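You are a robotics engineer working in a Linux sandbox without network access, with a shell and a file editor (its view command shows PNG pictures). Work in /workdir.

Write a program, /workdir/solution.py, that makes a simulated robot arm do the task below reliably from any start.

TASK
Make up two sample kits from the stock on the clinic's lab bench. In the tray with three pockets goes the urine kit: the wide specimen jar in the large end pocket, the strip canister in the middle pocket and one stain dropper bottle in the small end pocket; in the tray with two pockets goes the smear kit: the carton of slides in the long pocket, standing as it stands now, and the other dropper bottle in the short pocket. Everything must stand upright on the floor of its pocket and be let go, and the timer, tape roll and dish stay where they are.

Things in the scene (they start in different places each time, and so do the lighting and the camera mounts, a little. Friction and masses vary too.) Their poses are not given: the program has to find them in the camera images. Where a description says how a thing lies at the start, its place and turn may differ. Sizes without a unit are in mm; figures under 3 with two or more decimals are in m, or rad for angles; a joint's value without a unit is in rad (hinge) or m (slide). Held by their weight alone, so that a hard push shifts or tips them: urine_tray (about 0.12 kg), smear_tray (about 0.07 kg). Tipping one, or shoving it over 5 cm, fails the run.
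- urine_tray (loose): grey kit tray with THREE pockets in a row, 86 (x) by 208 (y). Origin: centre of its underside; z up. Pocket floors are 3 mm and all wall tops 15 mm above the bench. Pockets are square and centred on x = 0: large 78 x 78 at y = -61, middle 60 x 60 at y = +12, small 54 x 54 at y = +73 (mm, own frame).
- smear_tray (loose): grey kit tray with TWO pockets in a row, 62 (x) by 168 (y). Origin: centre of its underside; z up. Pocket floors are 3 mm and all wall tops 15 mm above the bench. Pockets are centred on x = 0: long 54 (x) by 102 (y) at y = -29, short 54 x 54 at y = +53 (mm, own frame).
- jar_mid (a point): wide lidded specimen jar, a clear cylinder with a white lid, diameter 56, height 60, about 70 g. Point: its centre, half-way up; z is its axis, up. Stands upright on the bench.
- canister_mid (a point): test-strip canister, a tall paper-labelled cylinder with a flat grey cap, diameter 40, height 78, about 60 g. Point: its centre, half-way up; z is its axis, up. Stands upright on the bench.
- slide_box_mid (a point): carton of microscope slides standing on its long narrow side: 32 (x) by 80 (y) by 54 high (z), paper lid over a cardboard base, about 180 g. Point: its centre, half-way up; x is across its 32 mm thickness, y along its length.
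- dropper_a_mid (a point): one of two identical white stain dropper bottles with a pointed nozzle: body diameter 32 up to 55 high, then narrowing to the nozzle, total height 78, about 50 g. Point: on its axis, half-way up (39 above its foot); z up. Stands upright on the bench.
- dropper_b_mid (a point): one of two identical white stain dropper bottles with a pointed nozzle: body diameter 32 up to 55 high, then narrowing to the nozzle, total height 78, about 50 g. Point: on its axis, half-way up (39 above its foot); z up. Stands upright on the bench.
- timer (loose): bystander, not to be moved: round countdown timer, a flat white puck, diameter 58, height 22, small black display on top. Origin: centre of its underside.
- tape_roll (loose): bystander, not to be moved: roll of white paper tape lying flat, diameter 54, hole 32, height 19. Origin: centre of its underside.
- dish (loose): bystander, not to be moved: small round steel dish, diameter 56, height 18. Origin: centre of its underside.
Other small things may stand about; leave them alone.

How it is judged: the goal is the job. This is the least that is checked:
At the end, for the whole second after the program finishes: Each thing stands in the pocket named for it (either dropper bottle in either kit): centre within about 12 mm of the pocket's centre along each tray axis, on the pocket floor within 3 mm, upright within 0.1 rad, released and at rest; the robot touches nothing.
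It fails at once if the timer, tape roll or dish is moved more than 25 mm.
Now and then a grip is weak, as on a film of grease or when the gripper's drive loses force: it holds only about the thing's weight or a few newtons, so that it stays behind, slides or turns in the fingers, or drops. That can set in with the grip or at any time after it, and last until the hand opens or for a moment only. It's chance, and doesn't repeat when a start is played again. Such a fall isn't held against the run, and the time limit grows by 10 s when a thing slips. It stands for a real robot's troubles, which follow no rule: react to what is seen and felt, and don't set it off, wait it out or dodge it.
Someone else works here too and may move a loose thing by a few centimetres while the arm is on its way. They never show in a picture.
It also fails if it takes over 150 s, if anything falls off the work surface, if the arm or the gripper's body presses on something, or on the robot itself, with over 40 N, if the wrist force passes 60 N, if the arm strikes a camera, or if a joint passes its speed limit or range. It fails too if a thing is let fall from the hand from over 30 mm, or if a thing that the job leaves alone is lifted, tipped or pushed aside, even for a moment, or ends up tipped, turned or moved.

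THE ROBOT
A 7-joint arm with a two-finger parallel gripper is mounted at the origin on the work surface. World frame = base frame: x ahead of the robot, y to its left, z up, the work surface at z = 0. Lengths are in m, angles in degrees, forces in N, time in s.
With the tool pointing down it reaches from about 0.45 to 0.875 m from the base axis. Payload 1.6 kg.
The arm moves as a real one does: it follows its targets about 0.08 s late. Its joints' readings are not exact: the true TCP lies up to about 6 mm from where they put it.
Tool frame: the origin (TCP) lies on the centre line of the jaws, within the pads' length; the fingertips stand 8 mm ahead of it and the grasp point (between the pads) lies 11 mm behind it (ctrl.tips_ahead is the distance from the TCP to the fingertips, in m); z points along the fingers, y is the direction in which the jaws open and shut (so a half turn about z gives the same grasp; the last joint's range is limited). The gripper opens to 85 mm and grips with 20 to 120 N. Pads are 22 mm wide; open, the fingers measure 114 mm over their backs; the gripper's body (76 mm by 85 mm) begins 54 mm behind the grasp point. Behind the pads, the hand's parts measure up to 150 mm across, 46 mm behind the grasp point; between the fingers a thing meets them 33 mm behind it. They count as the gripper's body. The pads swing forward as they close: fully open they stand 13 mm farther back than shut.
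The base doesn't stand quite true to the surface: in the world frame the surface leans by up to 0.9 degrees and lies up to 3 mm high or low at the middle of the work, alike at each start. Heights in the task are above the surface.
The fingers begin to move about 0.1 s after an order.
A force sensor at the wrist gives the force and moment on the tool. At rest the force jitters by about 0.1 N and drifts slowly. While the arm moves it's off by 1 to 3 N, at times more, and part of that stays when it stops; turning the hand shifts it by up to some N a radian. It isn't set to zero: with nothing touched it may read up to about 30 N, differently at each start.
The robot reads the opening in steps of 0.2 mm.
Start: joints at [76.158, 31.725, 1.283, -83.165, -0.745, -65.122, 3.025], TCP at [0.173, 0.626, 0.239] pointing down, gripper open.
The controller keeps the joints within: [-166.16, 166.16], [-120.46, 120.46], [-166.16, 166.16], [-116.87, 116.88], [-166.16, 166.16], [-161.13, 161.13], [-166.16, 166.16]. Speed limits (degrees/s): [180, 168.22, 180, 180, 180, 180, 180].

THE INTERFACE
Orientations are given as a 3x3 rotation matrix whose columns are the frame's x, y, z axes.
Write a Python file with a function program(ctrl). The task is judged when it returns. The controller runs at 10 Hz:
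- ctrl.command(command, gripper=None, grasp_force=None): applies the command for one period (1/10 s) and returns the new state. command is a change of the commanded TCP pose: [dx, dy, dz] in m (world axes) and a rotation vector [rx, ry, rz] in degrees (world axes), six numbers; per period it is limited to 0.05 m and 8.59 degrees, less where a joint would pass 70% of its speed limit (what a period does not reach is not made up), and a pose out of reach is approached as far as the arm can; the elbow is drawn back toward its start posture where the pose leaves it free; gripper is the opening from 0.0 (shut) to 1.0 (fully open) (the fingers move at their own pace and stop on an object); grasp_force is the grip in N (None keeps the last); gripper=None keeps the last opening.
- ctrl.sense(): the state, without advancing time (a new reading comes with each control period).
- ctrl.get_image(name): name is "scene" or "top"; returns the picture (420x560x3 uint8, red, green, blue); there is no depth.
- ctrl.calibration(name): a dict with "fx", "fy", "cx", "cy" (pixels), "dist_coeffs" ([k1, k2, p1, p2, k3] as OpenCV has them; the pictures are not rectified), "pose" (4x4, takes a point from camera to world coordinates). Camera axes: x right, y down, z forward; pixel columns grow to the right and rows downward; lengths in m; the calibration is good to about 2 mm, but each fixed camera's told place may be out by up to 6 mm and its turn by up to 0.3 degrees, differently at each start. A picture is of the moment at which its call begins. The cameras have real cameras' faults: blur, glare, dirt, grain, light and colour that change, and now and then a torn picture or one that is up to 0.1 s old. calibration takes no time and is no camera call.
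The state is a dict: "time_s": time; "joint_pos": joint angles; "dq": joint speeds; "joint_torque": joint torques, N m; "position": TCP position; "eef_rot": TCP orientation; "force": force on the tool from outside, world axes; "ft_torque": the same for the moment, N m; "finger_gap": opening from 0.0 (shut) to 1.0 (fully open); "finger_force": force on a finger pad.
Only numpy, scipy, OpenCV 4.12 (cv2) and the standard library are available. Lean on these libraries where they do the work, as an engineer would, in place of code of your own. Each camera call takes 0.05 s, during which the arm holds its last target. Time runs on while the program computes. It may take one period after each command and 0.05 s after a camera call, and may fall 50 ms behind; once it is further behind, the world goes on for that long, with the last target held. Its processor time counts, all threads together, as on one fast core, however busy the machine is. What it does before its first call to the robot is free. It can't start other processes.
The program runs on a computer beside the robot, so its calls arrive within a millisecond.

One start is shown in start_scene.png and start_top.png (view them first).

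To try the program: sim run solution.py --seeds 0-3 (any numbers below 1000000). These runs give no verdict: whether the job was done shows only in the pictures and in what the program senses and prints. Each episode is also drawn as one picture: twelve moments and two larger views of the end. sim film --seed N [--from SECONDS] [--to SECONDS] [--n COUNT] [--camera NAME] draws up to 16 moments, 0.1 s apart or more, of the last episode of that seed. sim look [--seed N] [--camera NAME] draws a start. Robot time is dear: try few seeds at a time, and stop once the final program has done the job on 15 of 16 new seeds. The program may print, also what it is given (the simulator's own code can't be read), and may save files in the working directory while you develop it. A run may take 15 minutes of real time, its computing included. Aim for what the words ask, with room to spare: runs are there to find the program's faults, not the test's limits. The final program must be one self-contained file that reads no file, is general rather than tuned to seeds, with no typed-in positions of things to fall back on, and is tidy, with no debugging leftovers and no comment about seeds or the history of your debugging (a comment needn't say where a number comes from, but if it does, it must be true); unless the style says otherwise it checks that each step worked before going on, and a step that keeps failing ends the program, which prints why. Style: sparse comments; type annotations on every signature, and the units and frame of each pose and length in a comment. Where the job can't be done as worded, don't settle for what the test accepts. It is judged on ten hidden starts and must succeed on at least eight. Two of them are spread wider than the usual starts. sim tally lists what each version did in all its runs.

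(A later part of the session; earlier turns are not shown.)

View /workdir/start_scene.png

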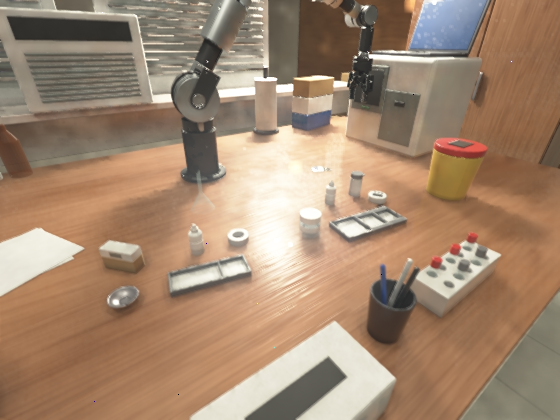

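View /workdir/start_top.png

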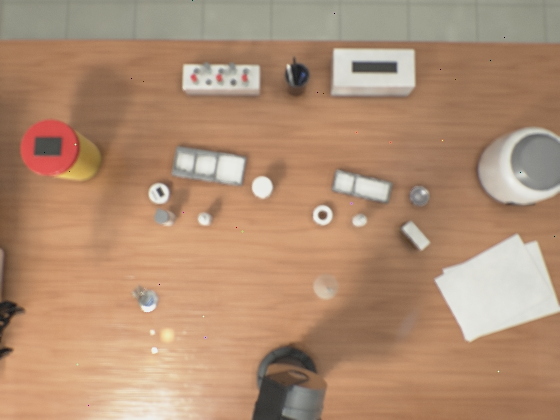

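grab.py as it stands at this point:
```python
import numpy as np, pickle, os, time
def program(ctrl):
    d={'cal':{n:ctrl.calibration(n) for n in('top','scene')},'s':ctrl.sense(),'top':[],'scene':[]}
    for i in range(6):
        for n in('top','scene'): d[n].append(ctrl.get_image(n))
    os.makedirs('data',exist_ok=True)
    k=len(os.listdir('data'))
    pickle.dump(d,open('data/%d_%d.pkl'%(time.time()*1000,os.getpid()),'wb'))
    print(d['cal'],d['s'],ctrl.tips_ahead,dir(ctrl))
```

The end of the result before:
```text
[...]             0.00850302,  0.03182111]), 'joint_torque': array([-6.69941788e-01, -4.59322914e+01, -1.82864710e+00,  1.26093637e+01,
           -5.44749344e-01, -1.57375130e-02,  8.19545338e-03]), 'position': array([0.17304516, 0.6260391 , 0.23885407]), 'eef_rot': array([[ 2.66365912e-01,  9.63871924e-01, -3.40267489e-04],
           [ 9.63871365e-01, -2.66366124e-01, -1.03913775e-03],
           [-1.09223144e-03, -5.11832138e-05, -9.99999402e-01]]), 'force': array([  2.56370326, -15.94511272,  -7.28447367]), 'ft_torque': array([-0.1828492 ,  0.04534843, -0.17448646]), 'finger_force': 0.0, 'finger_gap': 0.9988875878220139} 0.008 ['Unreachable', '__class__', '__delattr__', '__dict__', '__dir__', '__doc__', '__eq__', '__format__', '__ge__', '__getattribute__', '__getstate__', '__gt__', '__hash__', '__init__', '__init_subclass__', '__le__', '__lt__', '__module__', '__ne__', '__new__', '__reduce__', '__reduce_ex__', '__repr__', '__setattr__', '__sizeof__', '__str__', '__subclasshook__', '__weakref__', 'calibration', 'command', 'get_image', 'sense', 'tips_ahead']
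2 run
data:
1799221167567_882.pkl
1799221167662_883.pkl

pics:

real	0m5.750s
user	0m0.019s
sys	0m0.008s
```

```bash
cd /workdir; rm data/*; cat > grab.py <<'E'
import pickle
def program(ctrl):
    d={'cal':{n:ctrl.calibration(n) for n in('top','scene')},'s':ctrl.sense(),'top':[],'scene':[]}
    for i in range(5):
        for n in('top','scene'): d[n].append(ctrl.get_image(n))
    pickle.dump(d,open('data/last.pkl','wb'))
E
for s in $(seq 0 23); do sim run grab.py --seeds $s >/dev/null; mv data/last.pkl data/s$s.pkl; done; ls data pics
cat > mont.py <<'E'
import pickle,cv2,numpy as np,sys
for cam in('top','scene'):
  for g in range(2):
    ims=[pickle.load(open(f'data/s{s}.pkl','rb'))[cam][0] for s in range(12*g,12*g+12)]
    m=np.vstack([np.hstack(ims[i:i+3]) for i in range(0,12,3)])
    cv2.imwrite(f'm_{cam}{g}.png',m[...,::-1])
E
python3 mont.py
```

View /workdir/m_top0.png

View /workdir/m_scene0.png

```text
data:
s0.pkl
s1.pkl
s10.pkl
s11.pkl
s12.pkl
s13.pkl
s14.pkl
s15.pkl
s16.pkl
s17.pkl
s18.pkl
s19.pkl
s2.pkl
s20.pkl
s21.pkl
s22.pkl
s23.pkl
s3.pkl
s4.pkl
s5.pkl
s6.pkl
s7.pkl
s8.pkl
s9.pkl

pics:
```

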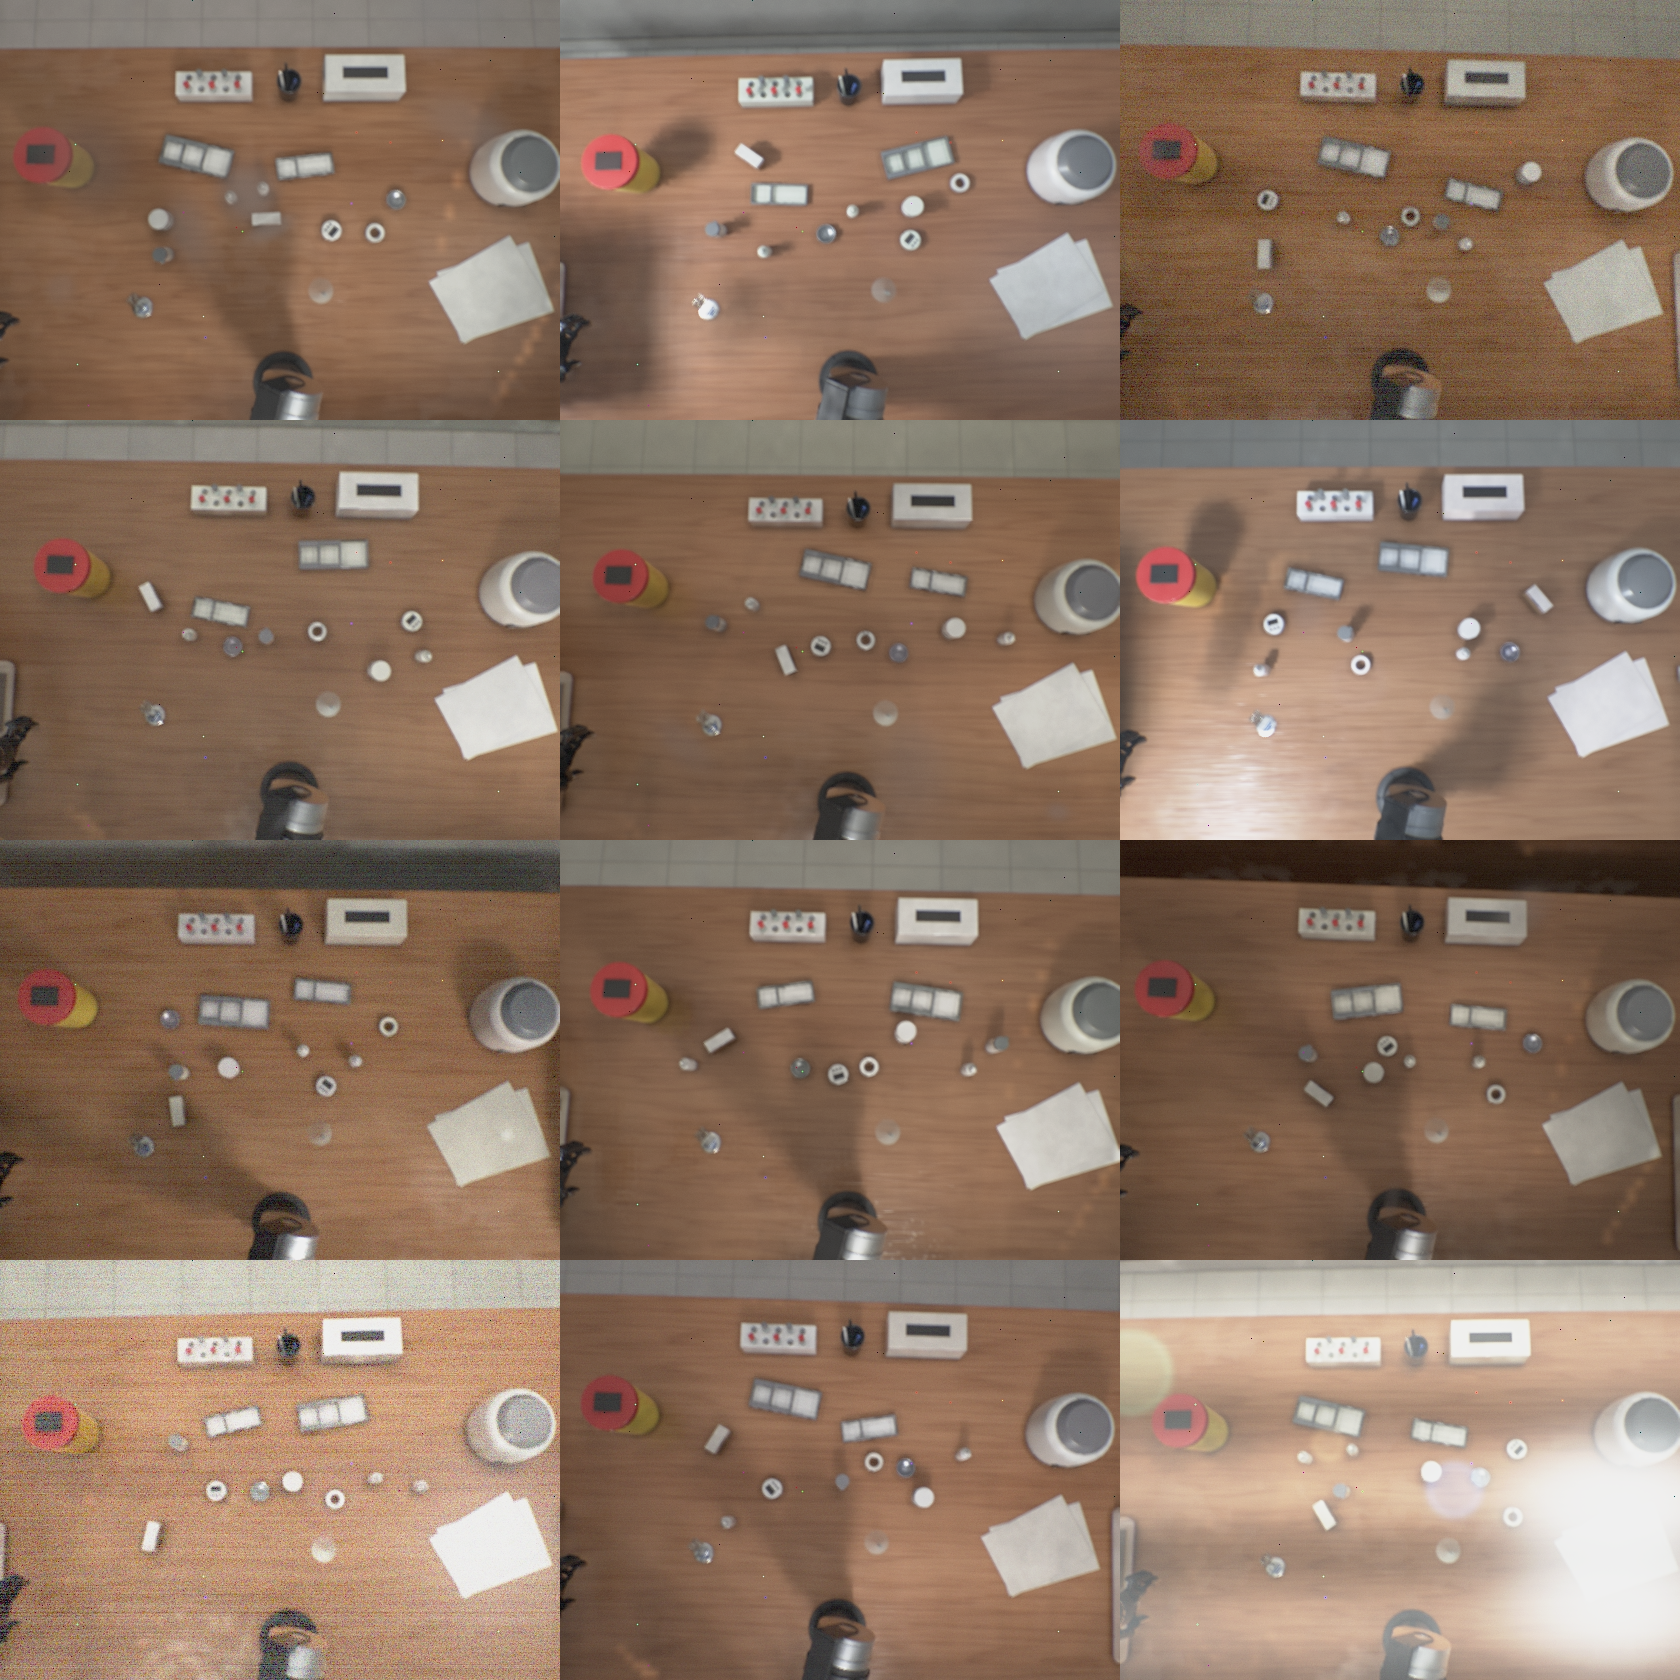

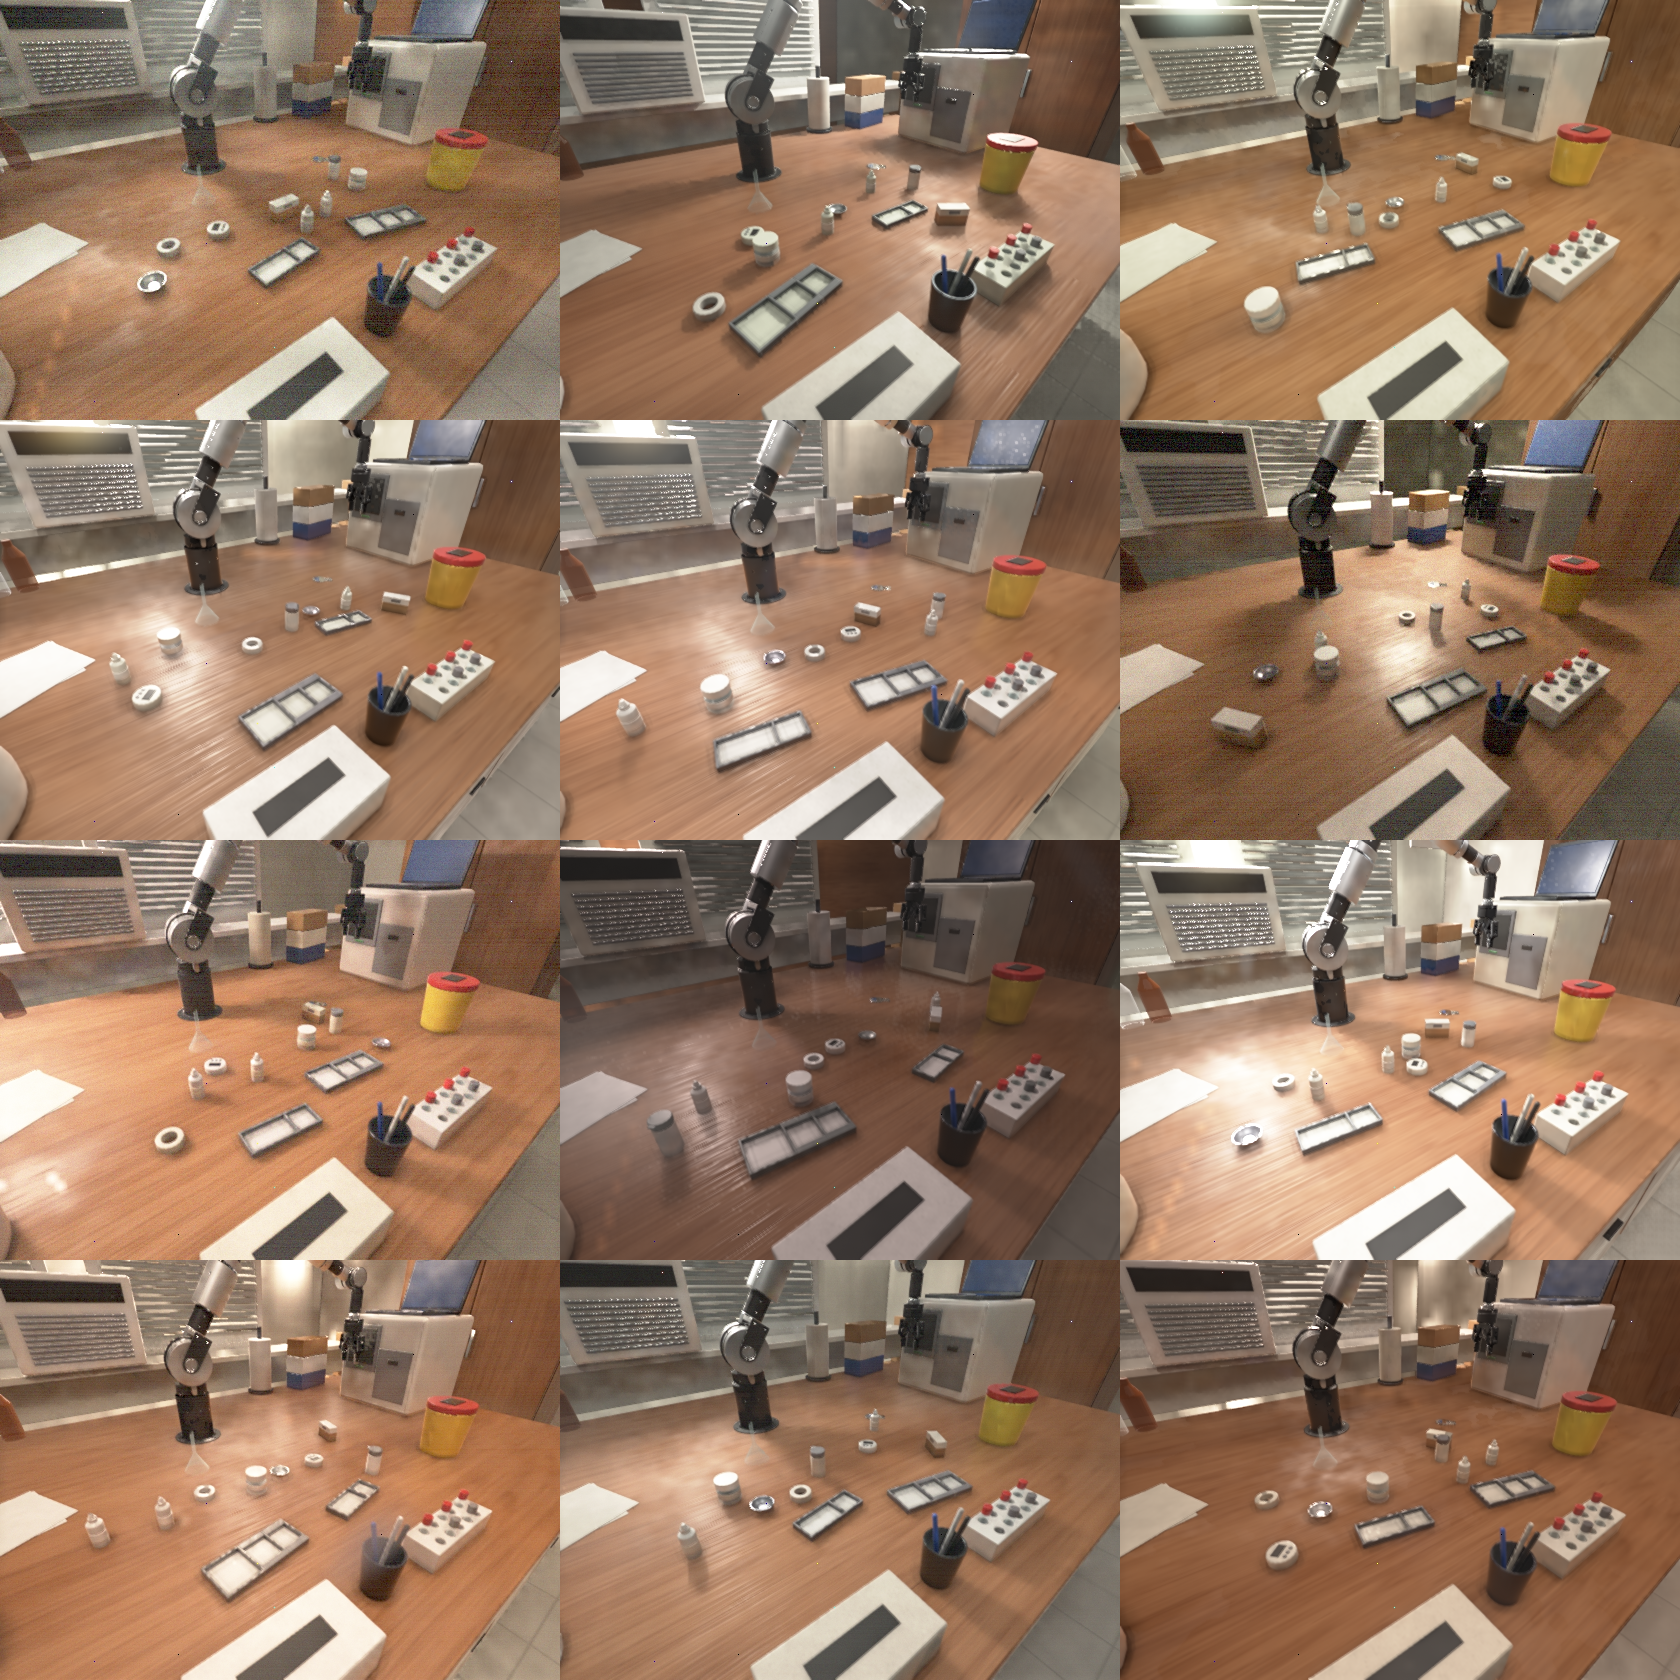

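```bash
cd /workdir; cat > mont2.py <<'E'
import pickle,cv2,numpy as np,sys
def L(s,c): return np.mean(pickle.load(open(f'data/s{s}.pkl','rb'))[c],0).astype(np.uint8)
ims=[cv2.resize(L(s,'top')[115:285,125:455],None,fx=3,fy=3,interpolation=cv2.INTER_CUBIC) for s in (0,1,2,7,9,11)]
cv2.imwrite('z_top.png',np.vstack([np.hstack(ims[i:i+2]) for i in range(0,6,2)])[...,::-1])
ims=[cv2.resize(L(s,'scene')[150:350,80:440],None,fx=2.75,fy=2.75,interpolation=cv2.INTER_CUBIC) for s in (0,1,2,7,9,11)]
cv2.imwrite('z_scene.png',np.vstack([np.hstack(ims[i:i+2]) for i in range(0,6,2)])[...,::-1])
E
python3 mont2.py
```

View /workdir/m_top1.png

View /workdir/z_top.png

View /workdir/z_scene.png

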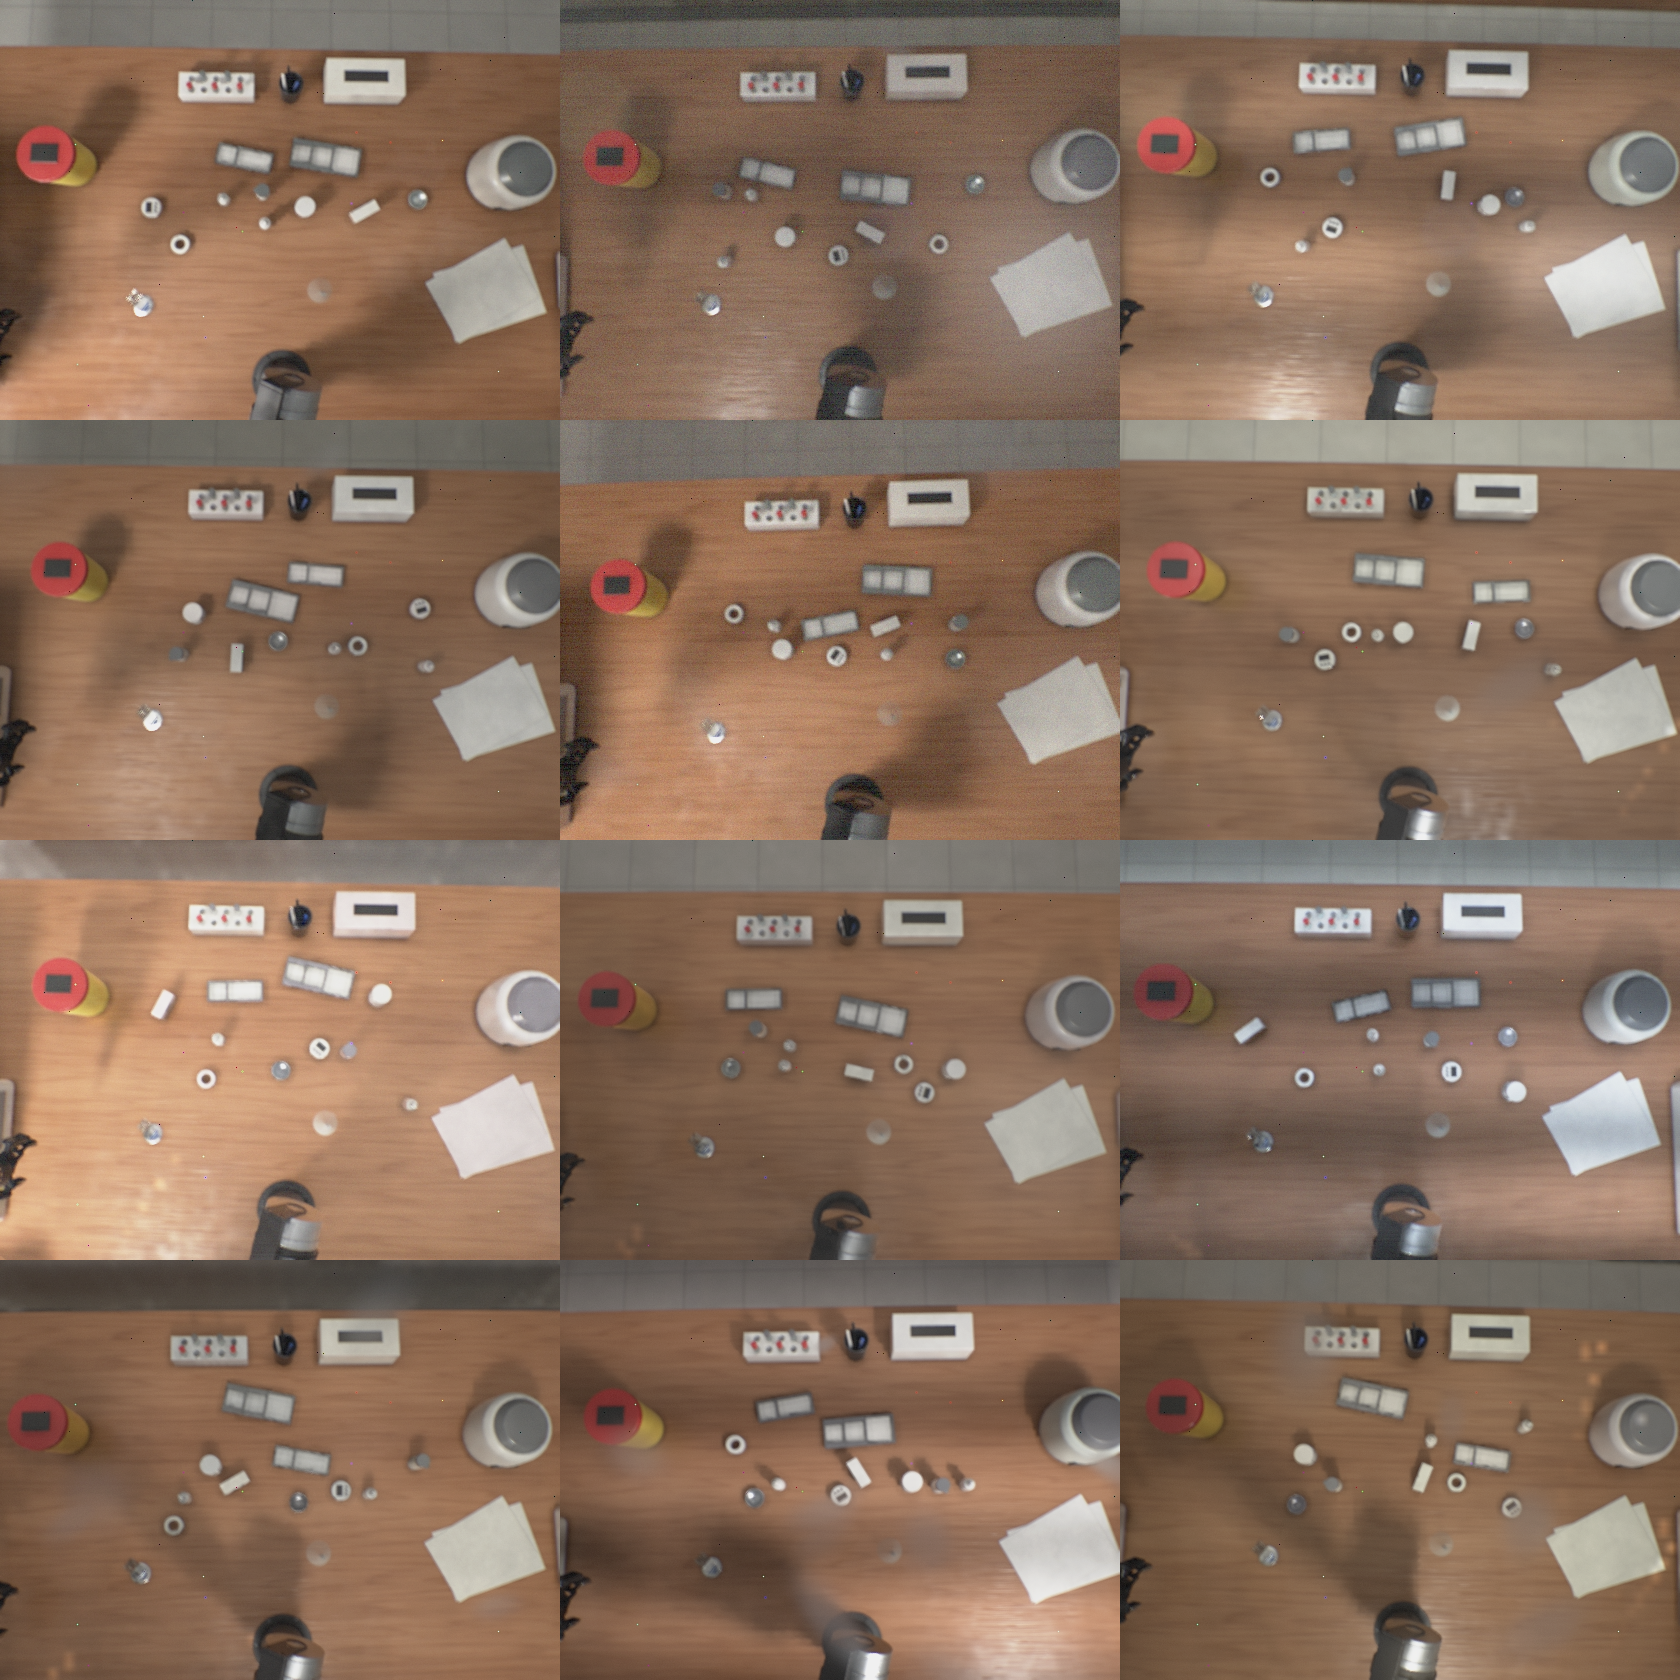

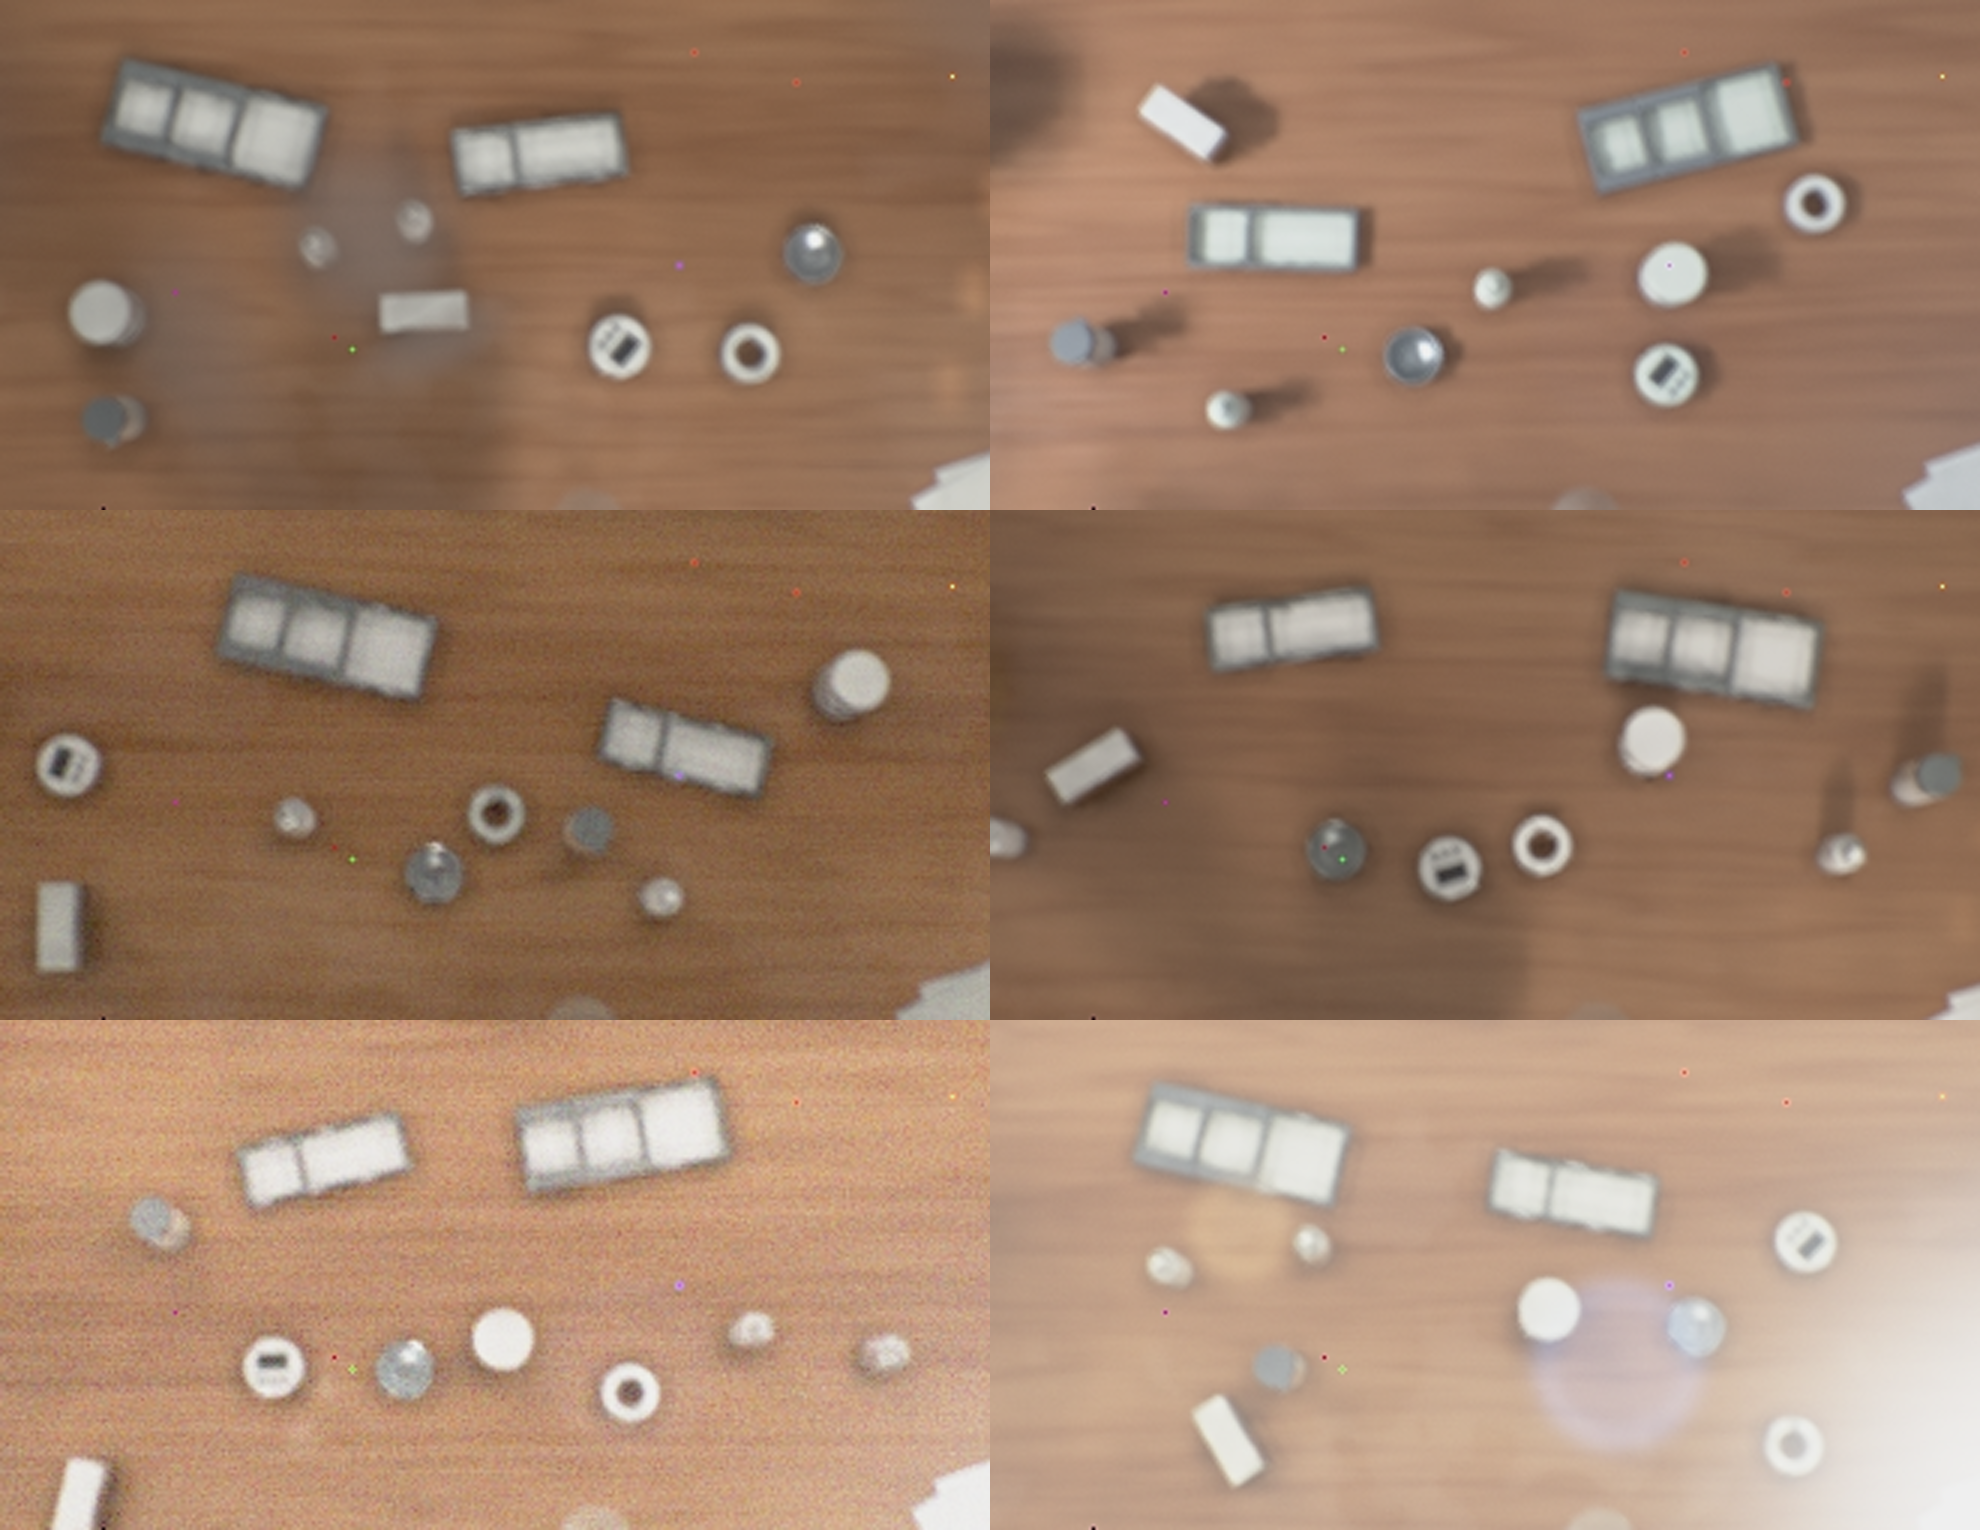

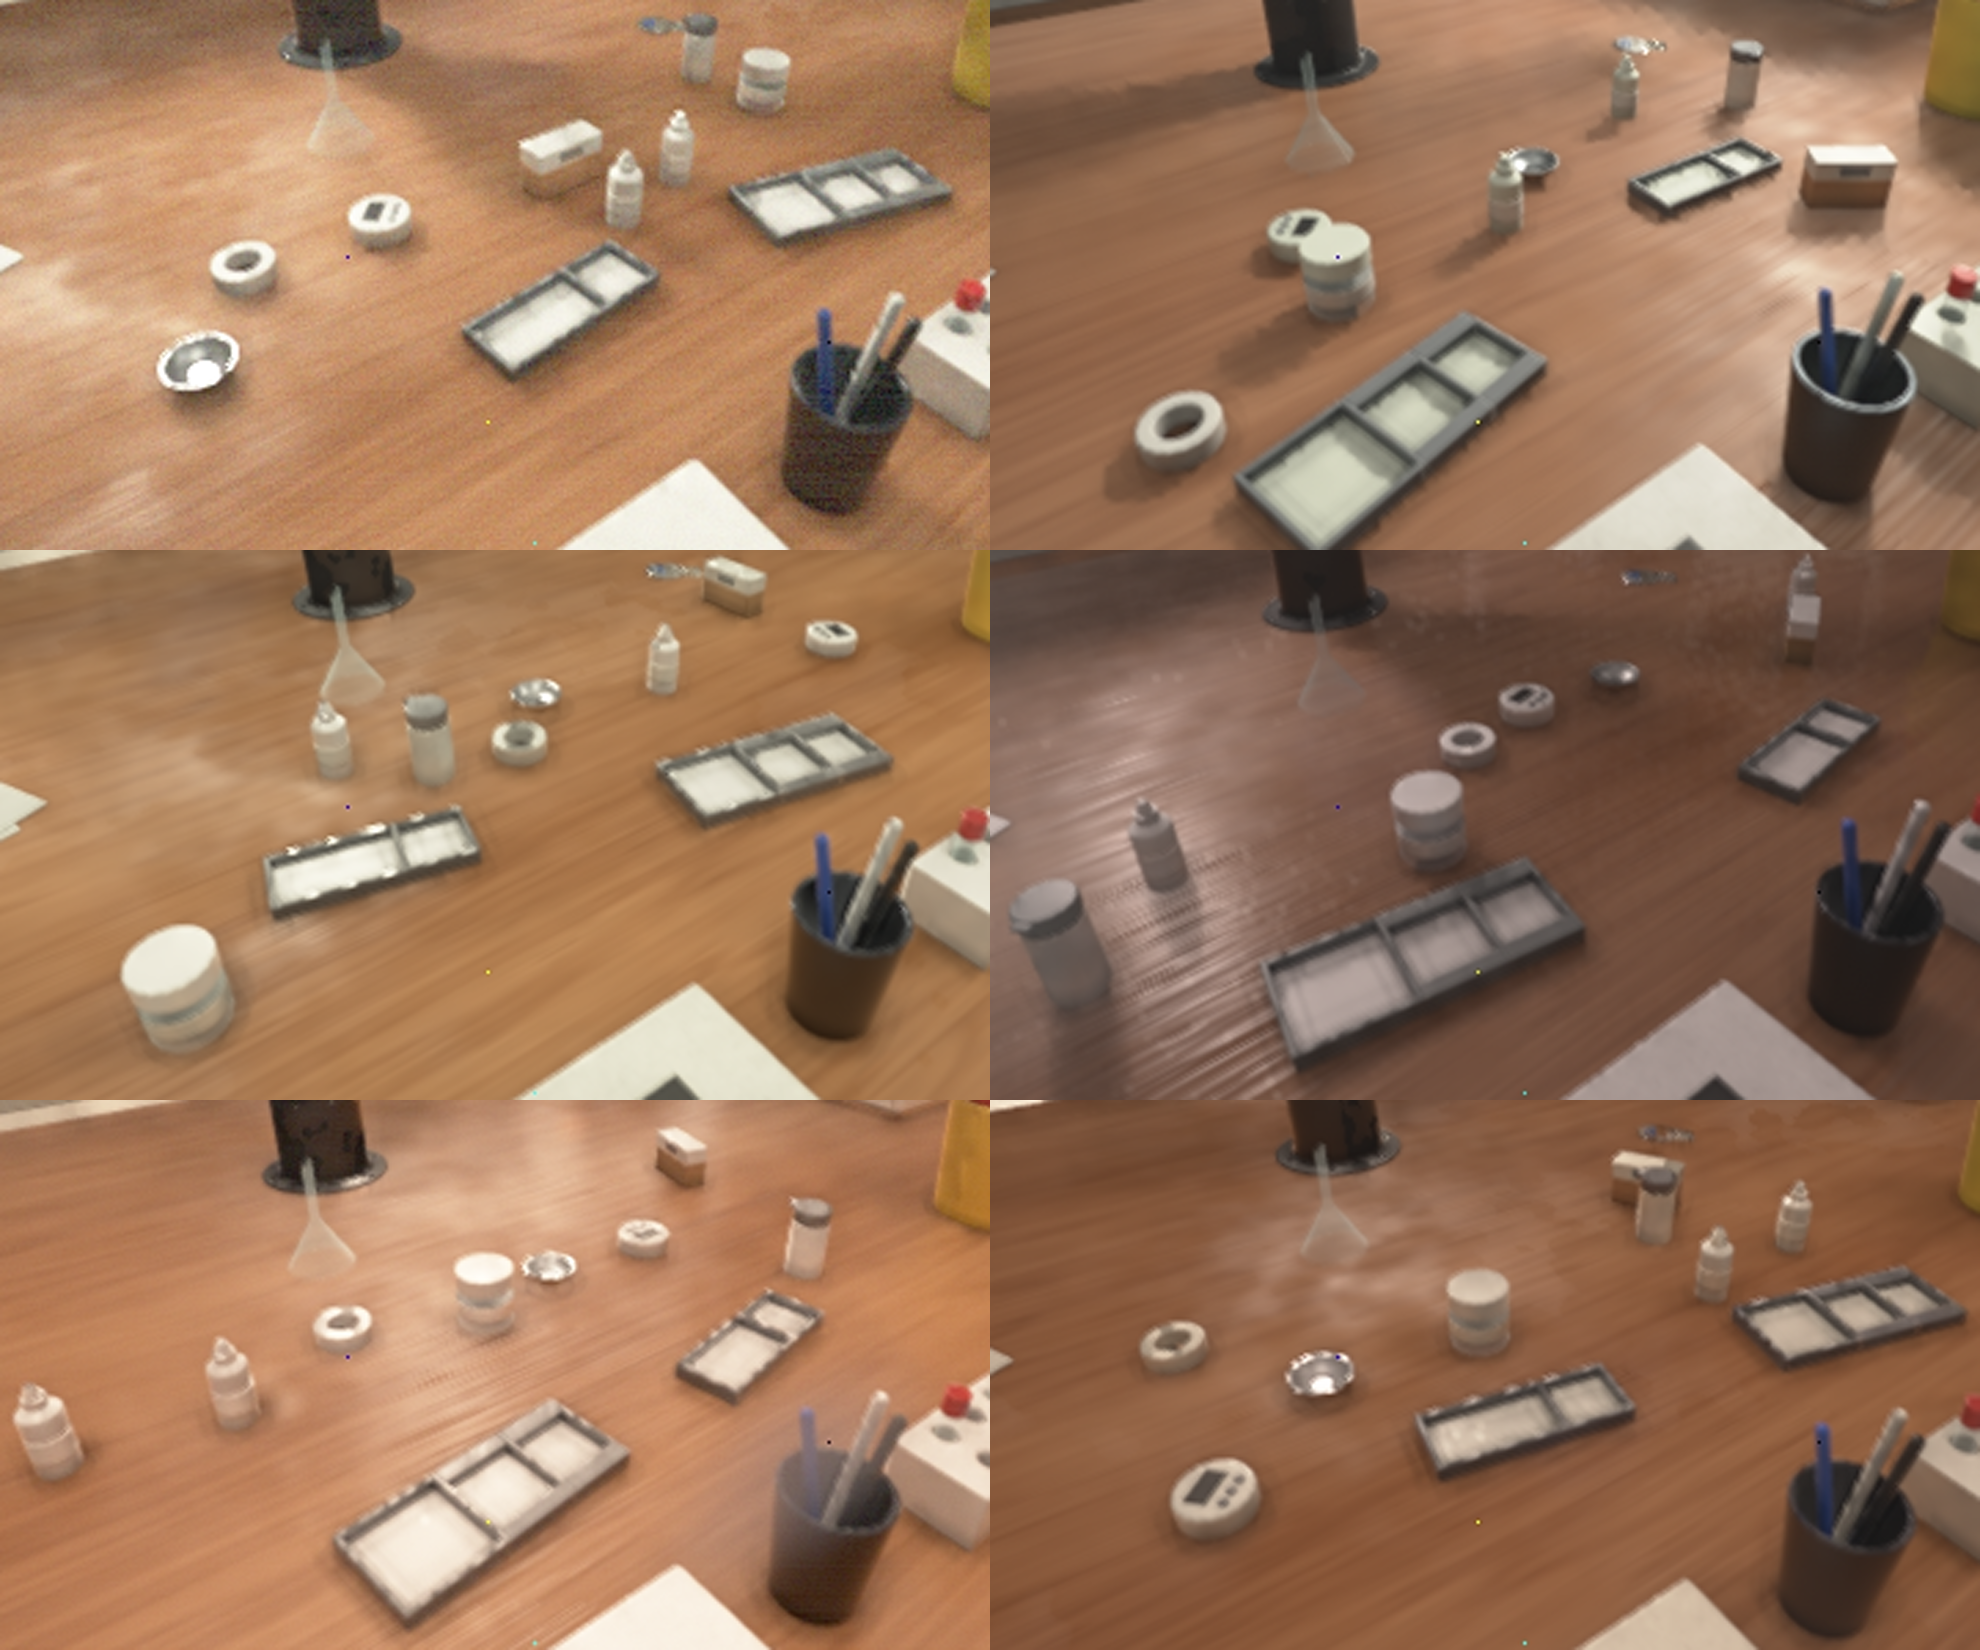

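```bash
cd /workdir; cat > probe.py <<'E'
import numpy as np, pickle
from scipy.spatial.transform import Rotation as Ro
def program(ctrl):
    s=ctrl.sense(); P=s['position'].copy(); R=s['eef_rot'].copy(); log=[]; ims=[]; touch=[]
    def down(y): return Ro.from_euler('z',y,degrees=True).as_matrix()@np.diag([-1.,1,-1])
    def cmd(d,r=(0,0,0),**k):
        s=ctrl.command(list(d)+list(r),**k); log.append(s); return s
    def go(p,Rt,v=.03,**k):
        nonlocal P,R
        p=np.array(p);rv=Ro.from_matrix(Rt@R.T).as_rotvec(degrees=True)
        n=int(max(np.linalg.norm(p-P)/v,np.linalg.norm(rv)/6,2)*1.5)+1
        t=np.linspace(0,1,n+1);t=np.diff(t*t*(3-2*t))
        for a in t: s=cmd((p-P)*a,rv*a,**k)
        e=[]
        for i in range(4): s=cmd([0,0,0]); e.append(np.round((s['position']-p)*1e3,1))
        print('go',p,e[0],e[1],e[3],np.round(s['joint_pos']))
        P=p;R=Rt
    def snap(): ims.append((ctrl.sense(),{n:ctrl.get_image(n) for n in('top','scene')}))
    print(np.round(R,2))
    for (x,y,yaw) in [(.40,.25,75),(.78,.36,75),(.80,-.0,45),(.72,-.40,0),(.40,-.30,0),(.45,0.0,-30)]:
        go([P[0],P[1],max(P[2],.15)],R)
        go([x,y,.15],down(-yaw) if False else down(yaw-150),gripper=1.);snap()
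        go([x,y,.035],R,gripper=.45);snap()
        for i in range(6): s=cmd([0,0,0],gripper=0.)
        f0=s['force'].copy(); tr=[]
        for i in range(50):
            s=cmd([0,0,-.001]);P=P+[0,0,-.001]
            tr.append((round(s['position'][2]*1e3,1),round((s['force']-f0)[2],1)))
            if (s['force']-f0)[2]>3:break
        for i in range(2):
            s=cmd([0,0,0]);tr.append((round(s['position'][2]*1e3,1),round((s['force']-f0)[2],1)))
        print('touch',x,y,[(float(a),float(b)) for a,b in tr[-6:]],P[2]);snap()
    pickle.dump(dict(log=log,ims=ims,cal={n:ctrl.calibration(n) for n in('top','scene')}),open('data/probe.pkl','wb'))
E
sim run probe.py --seeds 0; ls pics
```

```text
seed 0: stopped at 19.60 s: the force at the wrist passed 60 N (19.6 s)
  peaks (forces smoothed over 0.04 s; joint_speed as a share of its limit): {'wrist_N': 73.65, 'joint_speed': 0.3}
  printed:
    [[ 0.27  0.96 -0.  ]
     [ 0.96 -0.27 -0.  ]
     [-0.   -0.   -1.  ]]
    go [0.17304257 0.62603511 0.23887767] [-0.  0. -0.] [0. 0. 0.] [0. 0. 0.] [ 76.  32.   1. -83.  -1. -65.   3.]
    go [0.4  0.25 0.15] [0.3 0.2 1.1] [ 0.2 -0.   0.7] [ 0.  -0.3  0.3] [  39.   22.   -5. -115.    3.  -43.  -72.]
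    go [0.4   0.25  0.035] [-0.9 -0.3 -1.8] [ 0.   0.6 -0.3] [0.7 1.3 1.6] [  44.   36.  -11. -116.   14.  -29.  -82.]
    touch 0.4 0.25 [(17.1, 0.1), (16.2, 0.1), (15.2, 0.5), (14.7, 25.8), (14.7, 26.1), (14.7, 26.3)] 0.012999999999999984
    go [0.4  0.25 0.15] [0.1 0.8 0.7] [-0.3  0.4  0.1] [-0.2  0.2 -0.5] [  48.   26.  -17. -112.   10.  -44.  -79.]
    go [0.78 0.36 0.15] [ 0.  -0.2 -2.9] [ 0.3  0.3 -1.2] [0.3 0.7 1.1] [ 26.  61.   3. -40.  -3. -79. -77.]
    go [0.78  0.36  0.035] [-0.9  0.  -1.3] [-0.   0.3 -0.4] [0.5 0.6 1.2] [ 25.  66.   5. -46.  -4. -69. -76.]
    touch 0.78 0.36 [(16.1, 0.6), (15.1, 0.4), (14.1, 0.1), (13.6, 7.1), (13.6, 9.1), (13.6, 10.6)] 0.011999999999999983
    go [0.78 0.36 0.15] [0.6 0.7 1.7] [0.3 0.5 1.1] [0.1 0.4 0.1] [ 24.  60.   9. -42.  -8. -79. -75.]
    go [ 0.8  -0.    0.15] [ 0.1 -0.2  0.5] [0.4 0.9 0.4] [ 0.6  1.2 -0.1] [  1.  52.   3. -58.  -2. -70. -72.]
seed 0 drawn, picture: /workdir/pics/film_27_0.png
1 run
film_27_0.png
```

View /workdir/pics/film_27_0.png

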